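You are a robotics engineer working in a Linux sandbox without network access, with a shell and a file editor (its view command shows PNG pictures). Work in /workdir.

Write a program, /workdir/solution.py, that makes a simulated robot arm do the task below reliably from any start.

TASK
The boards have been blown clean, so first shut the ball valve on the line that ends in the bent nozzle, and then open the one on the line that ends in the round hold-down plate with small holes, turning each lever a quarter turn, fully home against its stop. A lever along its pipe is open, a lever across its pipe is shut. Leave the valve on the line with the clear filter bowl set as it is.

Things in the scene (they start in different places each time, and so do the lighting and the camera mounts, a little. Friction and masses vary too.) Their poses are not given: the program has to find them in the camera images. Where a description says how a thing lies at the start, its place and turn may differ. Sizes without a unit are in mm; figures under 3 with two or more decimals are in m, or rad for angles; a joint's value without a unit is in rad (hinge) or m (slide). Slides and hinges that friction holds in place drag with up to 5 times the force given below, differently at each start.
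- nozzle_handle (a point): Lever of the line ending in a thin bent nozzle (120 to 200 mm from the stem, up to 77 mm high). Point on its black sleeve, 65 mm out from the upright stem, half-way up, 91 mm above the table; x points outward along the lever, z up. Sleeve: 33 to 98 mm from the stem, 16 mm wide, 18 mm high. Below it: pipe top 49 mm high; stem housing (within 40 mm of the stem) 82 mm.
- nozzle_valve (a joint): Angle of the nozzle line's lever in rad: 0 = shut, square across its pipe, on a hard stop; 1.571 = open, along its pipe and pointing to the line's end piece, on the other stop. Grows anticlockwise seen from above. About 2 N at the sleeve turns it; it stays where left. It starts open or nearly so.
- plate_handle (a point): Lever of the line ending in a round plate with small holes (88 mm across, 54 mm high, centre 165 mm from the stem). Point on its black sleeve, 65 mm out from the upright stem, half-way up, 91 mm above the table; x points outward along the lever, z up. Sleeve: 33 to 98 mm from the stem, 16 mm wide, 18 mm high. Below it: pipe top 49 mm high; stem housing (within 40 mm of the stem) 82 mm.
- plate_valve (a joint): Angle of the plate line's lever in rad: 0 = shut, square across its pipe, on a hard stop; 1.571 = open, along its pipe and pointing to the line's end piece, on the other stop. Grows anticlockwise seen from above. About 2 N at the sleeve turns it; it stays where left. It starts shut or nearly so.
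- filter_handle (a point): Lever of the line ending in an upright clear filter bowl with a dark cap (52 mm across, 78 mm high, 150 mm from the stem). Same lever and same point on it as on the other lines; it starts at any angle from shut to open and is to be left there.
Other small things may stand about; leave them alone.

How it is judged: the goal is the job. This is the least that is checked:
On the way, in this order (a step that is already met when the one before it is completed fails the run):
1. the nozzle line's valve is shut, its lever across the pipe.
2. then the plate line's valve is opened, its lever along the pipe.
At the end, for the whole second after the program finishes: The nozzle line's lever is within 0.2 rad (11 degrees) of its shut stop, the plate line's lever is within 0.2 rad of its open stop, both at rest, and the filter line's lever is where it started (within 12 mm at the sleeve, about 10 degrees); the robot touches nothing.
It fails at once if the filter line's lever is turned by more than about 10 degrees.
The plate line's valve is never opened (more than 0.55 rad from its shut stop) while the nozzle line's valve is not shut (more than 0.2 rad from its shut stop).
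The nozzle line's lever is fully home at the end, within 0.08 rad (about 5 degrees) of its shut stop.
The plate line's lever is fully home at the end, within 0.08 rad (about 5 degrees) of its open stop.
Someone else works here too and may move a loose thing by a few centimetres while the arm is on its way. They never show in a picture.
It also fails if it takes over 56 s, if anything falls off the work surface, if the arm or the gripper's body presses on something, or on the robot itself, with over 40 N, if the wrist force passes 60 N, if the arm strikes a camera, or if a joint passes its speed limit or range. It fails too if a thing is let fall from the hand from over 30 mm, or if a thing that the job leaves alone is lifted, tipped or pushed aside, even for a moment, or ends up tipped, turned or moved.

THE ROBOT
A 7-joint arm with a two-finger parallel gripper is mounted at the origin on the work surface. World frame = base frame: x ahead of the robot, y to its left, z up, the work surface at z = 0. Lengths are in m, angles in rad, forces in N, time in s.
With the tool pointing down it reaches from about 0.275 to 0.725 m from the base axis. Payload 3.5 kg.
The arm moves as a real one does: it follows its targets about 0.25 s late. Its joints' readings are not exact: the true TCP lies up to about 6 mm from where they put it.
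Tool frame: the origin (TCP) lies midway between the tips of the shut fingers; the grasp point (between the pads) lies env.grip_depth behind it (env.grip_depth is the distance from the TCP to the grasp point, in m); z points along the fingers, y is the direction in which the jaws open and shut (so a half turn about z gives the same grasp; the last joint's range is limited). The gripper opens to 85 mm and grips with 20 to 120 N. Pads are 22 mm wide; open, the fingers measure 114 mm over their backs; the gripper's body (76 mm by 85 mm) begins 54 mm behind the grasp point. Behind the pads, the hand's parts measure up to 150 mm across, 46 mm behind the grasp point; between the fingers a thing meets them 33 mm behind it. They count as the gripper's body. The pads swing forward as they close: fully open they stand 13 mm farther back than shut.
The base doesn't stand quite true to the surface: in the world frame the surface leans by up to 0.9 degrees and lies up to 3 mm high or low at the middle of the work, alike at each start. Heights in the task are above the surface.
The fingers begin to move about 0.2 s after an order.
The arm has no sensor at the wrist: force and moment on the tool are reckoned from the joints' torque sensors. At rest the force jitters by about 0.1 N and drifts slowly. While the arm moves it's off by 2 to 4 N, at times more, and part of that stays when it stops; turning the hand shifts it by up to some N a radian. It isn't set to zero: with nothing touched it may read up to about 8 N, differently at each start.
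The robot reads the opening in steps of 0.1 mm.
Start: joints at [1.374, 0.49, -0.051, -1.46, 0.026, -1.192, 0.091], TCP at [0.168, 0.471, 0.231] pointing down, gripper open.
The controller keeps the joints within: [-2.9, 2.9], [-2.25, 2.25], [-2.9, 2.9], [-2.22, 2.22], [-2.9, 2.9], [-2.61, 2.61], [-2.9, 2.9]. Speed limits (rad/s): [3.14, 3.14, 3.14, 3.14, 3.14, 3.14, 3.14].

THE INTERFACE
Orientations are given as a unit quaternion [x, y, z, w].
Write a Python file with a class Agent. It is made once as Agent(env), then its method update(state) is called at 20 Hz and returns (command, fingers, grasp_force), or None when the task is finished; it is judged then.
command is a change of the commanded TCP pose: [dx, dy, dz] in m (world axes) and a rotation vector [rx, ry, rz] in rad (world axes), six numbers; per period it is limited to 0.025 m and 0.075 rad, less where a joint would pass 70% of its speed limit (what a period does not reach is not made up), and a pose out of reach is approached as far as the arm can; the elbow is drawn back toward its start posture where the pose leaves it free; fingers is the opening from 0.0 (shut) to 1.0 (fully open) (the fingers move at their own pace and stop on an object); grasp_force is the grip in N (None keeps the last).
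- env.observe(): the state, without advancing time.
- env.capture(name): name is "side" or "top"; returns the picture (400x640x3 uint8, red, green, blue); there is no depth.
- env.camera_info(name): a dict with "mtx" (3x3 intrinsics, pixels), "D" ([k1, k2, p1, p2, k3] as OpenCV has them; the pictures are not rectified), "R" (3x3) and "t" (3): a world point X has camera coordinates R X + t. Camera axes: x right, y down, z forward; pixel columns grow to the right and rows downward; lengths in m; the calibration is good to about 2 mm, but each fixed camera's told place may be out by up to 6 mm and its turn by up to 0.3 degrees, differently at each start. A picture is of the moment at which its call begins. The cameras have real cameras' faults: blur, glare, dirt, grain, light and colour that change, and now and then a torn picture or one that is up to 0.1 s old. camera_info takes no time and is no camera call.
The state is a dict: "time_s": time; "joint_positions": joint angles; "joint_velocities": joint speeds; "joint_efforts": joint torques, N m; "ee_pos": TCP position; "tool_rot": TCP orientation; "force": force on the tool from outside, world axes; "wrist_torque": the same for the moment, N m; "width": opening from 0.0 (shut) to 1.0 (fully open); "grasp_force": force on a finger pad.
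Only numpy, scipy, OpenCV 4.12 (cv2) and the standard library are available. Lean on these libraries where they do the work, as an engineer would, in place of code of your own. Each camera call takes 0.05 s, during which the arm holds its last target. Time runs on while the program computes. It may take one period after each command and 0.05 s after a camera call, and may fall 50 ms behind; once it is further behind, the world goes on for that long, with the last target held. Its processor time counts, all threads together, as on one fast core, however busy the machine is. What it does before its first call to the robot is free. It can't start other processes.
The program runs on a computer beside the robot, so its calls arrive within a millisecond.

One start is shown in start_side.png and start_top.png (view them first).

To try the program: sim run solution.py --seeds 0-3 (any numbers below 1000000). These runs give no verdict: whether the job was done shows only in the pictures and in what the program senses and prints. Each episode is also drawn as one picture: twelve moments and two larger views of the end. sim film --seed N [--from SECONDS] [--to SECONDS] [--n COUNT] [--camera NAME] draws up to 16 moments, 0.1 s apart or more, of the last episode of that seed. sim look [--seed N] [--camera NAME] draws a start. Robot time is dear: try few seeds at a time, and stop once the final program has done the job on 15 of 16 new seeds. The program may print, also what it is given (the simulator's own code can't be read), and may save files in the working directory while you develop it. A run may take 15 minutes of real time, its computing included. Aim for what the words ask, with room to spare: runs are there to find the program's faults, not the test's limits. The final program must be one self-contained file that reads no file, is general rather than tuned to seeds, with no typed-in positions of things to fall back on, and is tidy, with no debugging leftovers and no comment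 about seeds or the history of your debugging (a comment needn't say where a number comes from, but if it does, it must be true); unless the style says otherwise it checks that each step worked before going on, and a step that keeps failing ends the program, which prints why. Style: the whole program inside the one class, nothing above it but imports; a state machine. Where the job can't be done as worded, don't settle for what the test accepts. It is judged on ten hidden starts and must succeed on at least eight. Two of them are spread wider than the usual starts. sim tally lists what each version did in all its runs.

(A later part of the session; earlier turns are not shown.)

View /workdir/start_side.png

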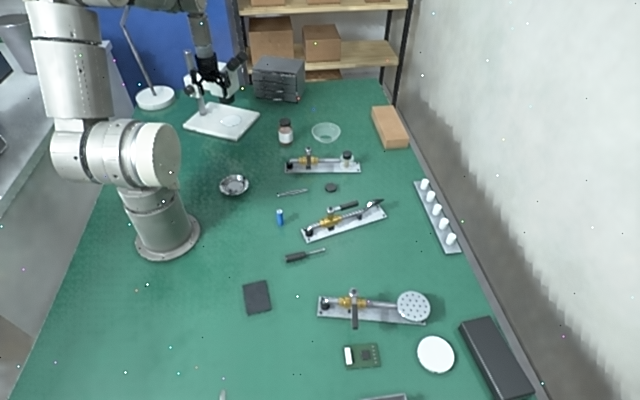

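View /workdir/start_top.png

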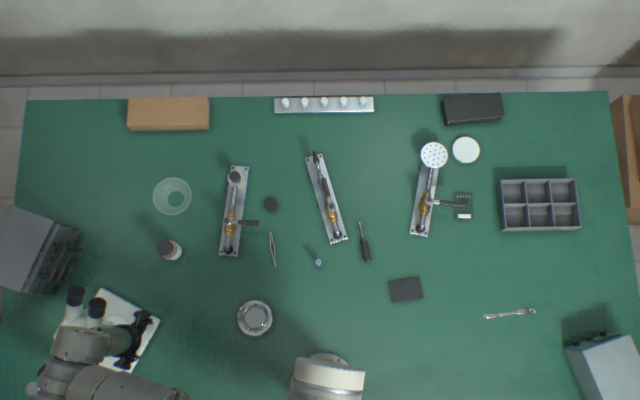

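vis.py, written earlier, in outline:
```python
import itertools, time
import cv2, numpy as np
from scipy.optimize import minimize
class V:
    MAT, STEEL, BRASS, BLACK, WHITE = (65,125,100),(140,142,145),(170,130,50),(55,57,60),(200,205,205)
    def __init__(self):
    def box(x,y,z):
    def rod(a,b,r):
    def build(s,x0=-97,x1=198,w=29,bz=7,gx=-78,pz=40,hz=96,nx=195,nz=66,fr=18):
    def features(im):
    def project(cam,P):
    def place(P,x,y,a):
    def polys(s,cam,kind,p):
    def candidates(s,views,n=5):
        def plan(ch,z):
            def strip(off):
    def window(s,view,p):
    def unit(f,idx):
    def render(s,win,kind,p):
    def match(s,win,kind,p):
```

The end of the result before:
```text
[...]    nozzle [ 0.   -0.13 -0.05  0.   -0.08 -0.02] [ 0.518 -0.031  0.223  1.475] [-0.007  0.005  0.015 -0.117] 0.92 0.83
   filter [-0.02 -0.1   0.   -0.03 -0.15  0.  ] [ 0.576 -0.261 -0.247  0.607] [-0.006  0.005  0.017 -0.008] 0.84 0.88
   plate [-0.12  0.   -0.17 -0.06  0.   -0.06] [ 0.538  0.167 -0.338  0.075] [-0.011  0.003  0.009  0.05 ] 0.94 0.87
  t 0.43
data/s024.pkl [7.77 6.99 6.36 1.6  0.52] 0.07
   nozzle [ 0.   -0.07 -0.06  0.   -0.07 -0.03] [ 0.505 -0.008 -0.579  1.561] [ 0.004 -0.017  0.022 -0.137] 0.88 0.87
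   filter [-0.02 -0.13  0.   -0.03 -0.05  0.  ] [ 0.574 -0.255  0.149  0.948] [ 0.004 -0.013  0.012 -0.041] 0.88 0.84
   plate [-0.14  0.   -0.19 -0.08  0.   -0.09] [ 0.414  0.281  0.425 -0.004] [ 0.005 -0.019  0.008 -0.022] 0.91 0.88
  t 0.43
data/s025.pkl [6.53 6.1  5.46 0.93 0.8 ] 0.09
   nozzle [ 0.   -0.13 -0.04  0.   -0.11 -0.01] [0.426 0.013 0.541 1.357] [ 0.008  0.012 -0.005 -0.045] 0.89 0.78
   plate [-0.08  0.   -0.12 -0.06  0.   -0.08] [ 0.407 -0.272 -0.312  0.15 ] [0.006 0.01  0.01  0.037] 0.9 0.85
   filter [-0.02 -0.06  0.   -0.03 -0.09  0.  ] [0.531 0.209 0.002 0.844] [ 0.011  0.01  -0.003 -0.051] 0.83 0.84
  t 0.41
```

```bash
cd /workdir; cat > tune.py <<'E'
from vis import *
import pickle
from multiprocessing import Pool
class W(V):
    def build(s,q=None):
        if q is None: return
        box,rod=s.box,s.rod; g=type('g',(),q)
        s.lean=(g.z0,g.lx,g.ly)
        s.body=[(box((g.x0,g.x1),(-g.w,g.w),(0,g.bz)),s.STEEL),
            (rod((g.gx,0,7),(g.gx,0,g.gz),g.gr),s.BLACK),
            (box((-10,10),(-g.sw,g.sw),(7,25)),s.BLACK),
            (rod((g.gx-5,0,g.pz),(122,0,g.pz),g.pr),s.STEEL),
            (rod((-g.bl,0,g.pz),(g.bl,0,g.pz),g.br),s.BRASS),
            (rod((-18,0,g.pz),(18,0,g.pz),g.br2),s.BRASS),
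            (rod((0,0,50),(0,0,82),g.nr),s.BRASS)]
        s.ends={'plate':[(rod((165,0,7),(165,0,46),g.dr),s.BLACK),(rod((165,0,g.dz),(165,0,54),44),s.WHITE)],
            'filter':[(rod((150,0,7),(150,0,64),24),s.STEEL),(rod((150,0,g.fz),(150,0,g.fz1),g.fr),s.BLACK)],
            'nozzle':[(box((g.cx-5,g.cx+5),(-g.cw,g.cw),(7,32)),s.BLACK),(rod((120,0,g.pz),(150,0,68),5),s.STEEL),(rod((g.nx0,0,g.nz0),(g.nx,0,g.nz),g.tr),s.BLACK)]}
        s.lever=[(box((0,35),(-g.aw,g.aw),(88,94)),s.STEEL),(rod((0,0,84),(0,0,g.hz),g.hr),s.STEEL),
            (rod((0,0,g.hz),(0,0,g.hz+g.nh),g.nur),s.BLACK),(box((g.s0,g.s1),(-g.slw,g.slw),(g.sz0,g.sz1)),s.BLACK)]
    def project(s,cam,P):
        P=P.copy(); P[:,2]+=1e-3*(s.lean[0]+s.lean[1]*(P[:,0]-.55)*2+s.lean[2]*P[:,1]*2)
        return V.project(cam,P)
q=dict(z0=0,lx=0,ly=0,x0=-97,x1=198,w=29,bz=7,gx=-78,gz=22,gr=14,sw=12,pz=40,pr=8,bl=37,br=13,br2=17,nr=9,dr=15,dz=46,fz=64,fz1=78,fr=18,cx=100,cw=8,nx0=162,nz0=70,nx=195,nz=66,tr=7,aw=8,hz=96,hr=13,nh=6,nur=5,s0=33,s1=98,slw=8,sz0=82,sz1=100)
s=W(); s.build(q)
res=pickle.load(open('res.pkl','rb')); items=[];ps=[]
for f,L in res.items():
    d=pickle.load(open(f,'rb'))
    views=[dict(d[n+'_info'],feat=s.features(np.median(d[n],0))) for n in('top','side')]
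    if sorted(l[0] for l in L)!=sorted(s.KINDS): print('skip',f); continue
    for k,*pp in L:
        for v,p in zip(views,pp): items.append((s.window(v,p),k)); ps.append(p)
def ref(a):
    q,i,p=a; s.build(q); return s.refine(items[i][0],items[i][1],p,70)[0]
def tot(a):
    q,ps=a; s.build(q); return np.mean([s.match(w,k,p) for (w,k),p in zip(items,ps)])
with Pool(4) as P:
  for it in range(10):
    ps=P.map(ref,[(q,i,p) for i,p in enumerate(ps)])
    b=tot((q,ps))
    for k in q:
        if k in('z0','lx','ly'): continue
        D=[-2,-1,1,2]; r=P.map(tot,[({**q,k:q[k]+d},ps) for d in D])
        if max(r)>b+2e-5: b=max(r); q[k]+=D[int(np.argmax(r))]
    print(it,b,q,flush=True)
ps=np.array(ps); df=ps[1::2]-ps[::2]
print(df.mean(0),df.std(0))
A=np.c_[np.ones(len(df)),ps[::2,0]-.55,ps[::2,1]]
print(np.linalg.lstsq(A,df,rcond=None)[0])
for k in s.KINDS:
    m=np.array([it[1]==k for it in items[::2]]); print(k,df[m].mean(0).round(3),df[m].std(0).round(3),np.sort(ps[::2][m,3]).round(2),np.sort(ps[1::2][m,3]).round(2))
s.build(q); T=[]
for i in range(12,24):
    w,k=items[i]; r=s.features(s.render(w,k,ps[i])); o=w[0]['feat'][w[1][1]:w[1][1]+w[2][1],w[1][0]:w[1][0]+w[2][0]]
    t=np.zeros((130,260),'u1')
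    for j,x in enumerate((o,r)): x=cv2.normalize(x[...,2],None,0,255,cv2.NORM_MINMAX)[:130,:130]; t[:x.shape[0],130*j:130*j+x.shape[1]]=x
    T.append(cv2.resize(t,None,fx=2.4,fy=2.4,interpolation=cv2.INTER_CUBIC))
cv2.imwrite('f.png',np.vstack([np.hstack(T[i:i+3]) for i in range(0,12,3)]))
E
time OMP_NUM_THREADS=1 python3 tune.py
```

View /workdir/f.png

```text
0 0.8738626353761071 {'z0': 0, 'lx': 0, 'ly': 0, 'x0': -97, 'x1': 200, 'w': 29, 'bz': 9, 'gx': -76, 'gz': 24, 'gr': 15, 'sw': 14, 'pz': 40, 'pr': 8, 'bl': 35, 'br': 13, 'br2': 17, 'nr': 10, 'dr': 17, 'dz': 46, 'fz': 62, 'fz1': 76, 'fr': 16, 'cx': 102, 'cw': 6, 'nx0': 162, 'nz0': 68, 'nx': 193, 'nz': 64, 'tr': 7, 'aw': 7, 'hz': 96, 'hr': 13, 'nh': 6, 'nur': 5, 's0': 35, 's1': 96, 'slw': 6, 'sz0': 84, 'sz1': 98}
1 0.8769972191916572 {'z0': 0, 'lx': 0, 'ly': 0, 'x0': -97, 'x1': 202, 'w': 29, 'bz': 10, 'gx': -75, 'gz': 22, 'gr': 15, 'sw': 16, 'pz': 40, 'pr': 8, 'bl': 35, 'br': 13, 'br2': 17, 'nr': 10, 'dr': 19, 'dz': 46, 'fz': 60, 'fz1': 74, 'fr': 16, 'cx': 104, 'cw': 4, 'nx0': 162, 'nz0': 66, 'nx': 191, 'nz': 64, 'tr': 7, 'aw': 7, 'hz': 96, 'hr': 13, 'nh': 6, 'nur': 4, 's0': 35, 's1': 94, 'slw': 5, 'sz0': 83, 'sz1': 97}
2 0.8781438347620841 {'z0': 0, 'lx': 0, 'ly': 0, 'x0': -97, 'x1': 203, 'w': 29, 'bz': 10, 'gx': -75, 'gz': 22, 'gr': 15, 'sw': 16, 'pz': 40, 'pr': 8, 'bl': 35, 'br': 13, 'br2': 17, 'nr': 10, 'dr': 21, 'dz': 46, 'fz': 58, 'fz1': 72, 'fr': 15, 'cx': 106, 'cw': 2, 'nx0': 162, 'nz0': 64, 'nx': 191, 'nz': 64, 'tr': 7, 'aw': 7, 'hz': 96, 'hr': 13, 'nh': 8, 'nur': 4, 's0': 35, 's1': 94, 'slw': 5, 'sz0': 83, 'sz1': 97}
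3 0.8785518958018377 {'z0': 0, 'lx': 0, 'ly': 0, 'x0': -97, 'x1': 203, 'w': 29, 'bz': 10, 'gx': -75, 'gz': 22, 'gr': 15, 'sw': 16, 'pz': 40, 'pr': 8, 'bl': 35, 'br': 13, 'br2': 17, 'nr': 10, 'dr': 21, 'dz': 46, 'fz': 56, 'fz1': 72, 'fr': 15, 'cx': 108, 'cw': 2, 'nx0': 162, 'nz0': 64, 'nx': 191, 'nz': 64, 'tr': 7, 'aw': 7, 'hz': 96, 'hr': 13, 'nh': 8, 'nur': 4, 's0': 35, 's1': 94, 'slw': 5, 'sz0': 83, 'sz1': 97}
4 0.8787134590311947 {'z0': 0, 'lx': 0, 'ly': 0, 'x0': -97, 'x1': 203, 'w': 29, 'bz': 10, 'gx': -75, 'gz': 22, 'gr': 15, 'sw': 16, 'pz': 40, 'pr': 8, 'bl': 35, 'br': 13, 'br2': 17, 'nr': 10, 'dr': 21, 'dz': 46, 'fz': 55, 'fz1': 72, 'fr': 15, 'cx': 110, 'cw': 2, 'nx0': 162, 'nz0': 64, 'nx': 191, 'nz': 64, 'tr': 7, 'aw': 7, 'hz': 96, 'hr': 13, 'nh': 8, 'nur': 4, 's0': 35, 's1': 94, 'slw': 5, 'sz0': 83, 'sz1': 97}
5 0.878763367477645 {'z0': 0, 'lx': 0, 'ly': 0, 'x0': -97, 'x1': 203, 'w': 29, 'bz': 10, 'gx': -75, 'gz': 22, 'gr': 15, 'sw': 16, 'pz': 40, 'pr': 8, 'bl': 35, 'br': 13, 'br2': 17, 'nr': 10, 'dr': 21, 'dz': 46, 'fz': 55, 'fz1': 72, 'fr': 15, 'cx': 110, 'cw': 2, 'nx0': 162, 'nz0': 64, 'nx': 191, 'nz': 64, 'tr': 7, 'aw': 7, 'hz': 96, 'hr': 13, 'nh': 8, 'nur': 4, 's0': 35, 's1': 94, 'slw': 5, 'sz0': 83, 'sz1': 97}
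6 0.8787765146320701 {'z0': 0, 'lx': 0, 'ly': 0, 'x0': -97, 'x1': 203, 'w': 29, 'bz': 10, 'gx': -75, 'gz': 22, 'gr': 15, 'sw': 16, 'pz': 40, 'pr': 8, 'bl': 35, 'br': 13, 'br2': 17, 'nr': 10, 'dr': 21, 'dz': 46, 'fz': 55, 'fz1': 72, 'fr': 15, 'cx': 110, 'cw': 2, 'nx0': 162, 'nz0': 64, 'nx': 191, 'nz': 64, 'tr': 7, 'aw': 7, 'hz': 96, 'hr': 13, 'nh': 8, 'nur': 4, 's0': 35, 's1': 94, 'slw': 5, 'sz0': 83, 'sz1': 97}
7 0.8787826055135483 {'z0': 0, 'lx': 0, 'ly': 0, 'x0': -97, 'x1': 203, 'w': 29, 'bz': 10, 'gx': -75, 'gz': 22, 'gr': 15, 'sw': 16, 'pz': 40, 'pr': 8, 'bl': 35, 'br': 13, 'br2': 17, 'nr': 10, 'dr': 21, 'dz': 46, 'fz': 55, 'fz1': 72, 'fr': 15, 'cx': 110, 'cw': 2, 'nx0': 162, 'nz0': 64, 'nx': 191, 'nz': 64, 'tr': 7, 'aw': 7, 'hz': 96, 'hr': 13, 'nh': 8, 'nur': 4, 's0': 35, 's1': 94, 'slw': 5, 'sz0': 83, 'sz1': 97}
8 0.878783598414853 {'z0': 0, 'lx': 0, 'ly': 0, 'x0': -97, 'x1': 203, 'w': 29, 'bz': 10, 'gx': -75, 'gz': 22, 'gr': 15, 'sw': 16, 'pz': 40, 'pr': 8, 'bl': 35, 'br': 13, 'br2': 17, 'nr': 10, 'dr': 21, 'dz': 46, 'fz': 55, 'fz1': 72, 'fr': 15, 'cx': 110, 'cw': 2, 'nx0': 162, 'nz0': 64, 'nx': 191, 'nz': 64, 'tr': 7, 'aw': 7, 'hz': 96, 'hr': 13, 'nh': 8, 'nur': 4, 's0': 35, 's1': 94, 'slw': 5, 'sz0': 83, 'sz1': 97}
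9 0.878783598414853 {'z0': 0, 'lx': 0, 'ly': 0, 'x0': -97, 'x1': 203, 'w': 29, 'bz': 10, 'gx': -75, 'gz': 22, 'gr': 15, 'sw': 16, 'pz': 40, 'pr': 8, 'bl': 35, 'br': 13, 'br2': 17, 'nr': 10, 'dr': 21, 'dz': 46, 'fz': 55, 'fz1': 72, 'fr': 15, 'cx': 110, 'cw': 2, 'nx0': 162, 'nz0': 64, 'nx': 191, 'nz': 64, 'tr': 7, 'aw': 7, 'hz': 96, 'hr': 13, 'nh': 8, 'nur': 4, 's0': 35, 's1': 94, 'slw': 5, 'sz0': 83, 'sz1': 97}
[-0.00148996  0.00191633  0.00859053 -0.03135176] [0.00600183 0.00716868 0.00766051 0.04061323]
[[-0.00206785  0.00195782  0.0088485  -0.02778695]
 [-0.03228963  0.0027323   0.01478258  0.19705403]
 [-0.00291134 -0.00541339 -0.00370678  0.04689496]]
nozzle [-0.001  0.002  0.005 -0.069] [0.006 0.007 0.007 0.029] [1.36 1.37 1.37 1.39 1.41 1.42 1.44 1.45 1.46 1.47 1.48 1.54 1.54 1.54
 1.55 1.55 1.55 1.56 1.56 1.56 1.57 1.58 1.58 1.6  1.6  1.61] [1.26 1.3  1.31 1.32 1.34 1.35 1.36 1.41 1.41 1.42 1.42 1.43 1.47 1.47
 1.48 1.48 1.48 1.49 1.49 1.5  1.5  1.5  1.51 1.53 1.53 1.54]
plate [-0.002  0.002  0.012 -0.005] [0.006 0.007 0.008 0.032] [-0.    0.    0.    0.02  0.04  0.05  0.07  0.07  0.07  0.08  0.08  0.09
  0.12  0.13  0.14  0.15  0.16  0.16  0.16  0.16  0.2   0.2   0.21  0.21
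  0.22  0.22] [-0.04 -0.03  0.01  0.03  0.05  0.05  0.06  0.06  0.08  0.09  0.09  0.09
  0.12  0.13  0.13  0.13  0.14  0.16  0.16  0.17  0.17  0.17  0.17  0.19
  0.26  0.26]
filter [-0.002  0.001  0.008 -0.02 ] [0.006 0.007 0.005 0.029] [0.03 0.05 0.09 0.25 0.33 0.49 0.58 0.61 0.62 0.66 0.66 0.67 0.67 0.84
 0.86 0.95 0.99 1.11 1.23 1.25 1.29 1.33 1.38 1.47 1.47 1.49] [0.04 0.05 0.08 0.22 0.34 0.5  0.56 0.61 0.61 0.63 0.65 0.66 0.67 0.79
 0.85 0.91 0.98 1.03 1.18 1.21 1.24 1.3  1.36 1.41 1.45 1.53]

real	0m48.224s
user	2m48.247s
sys	0m0.949s
```

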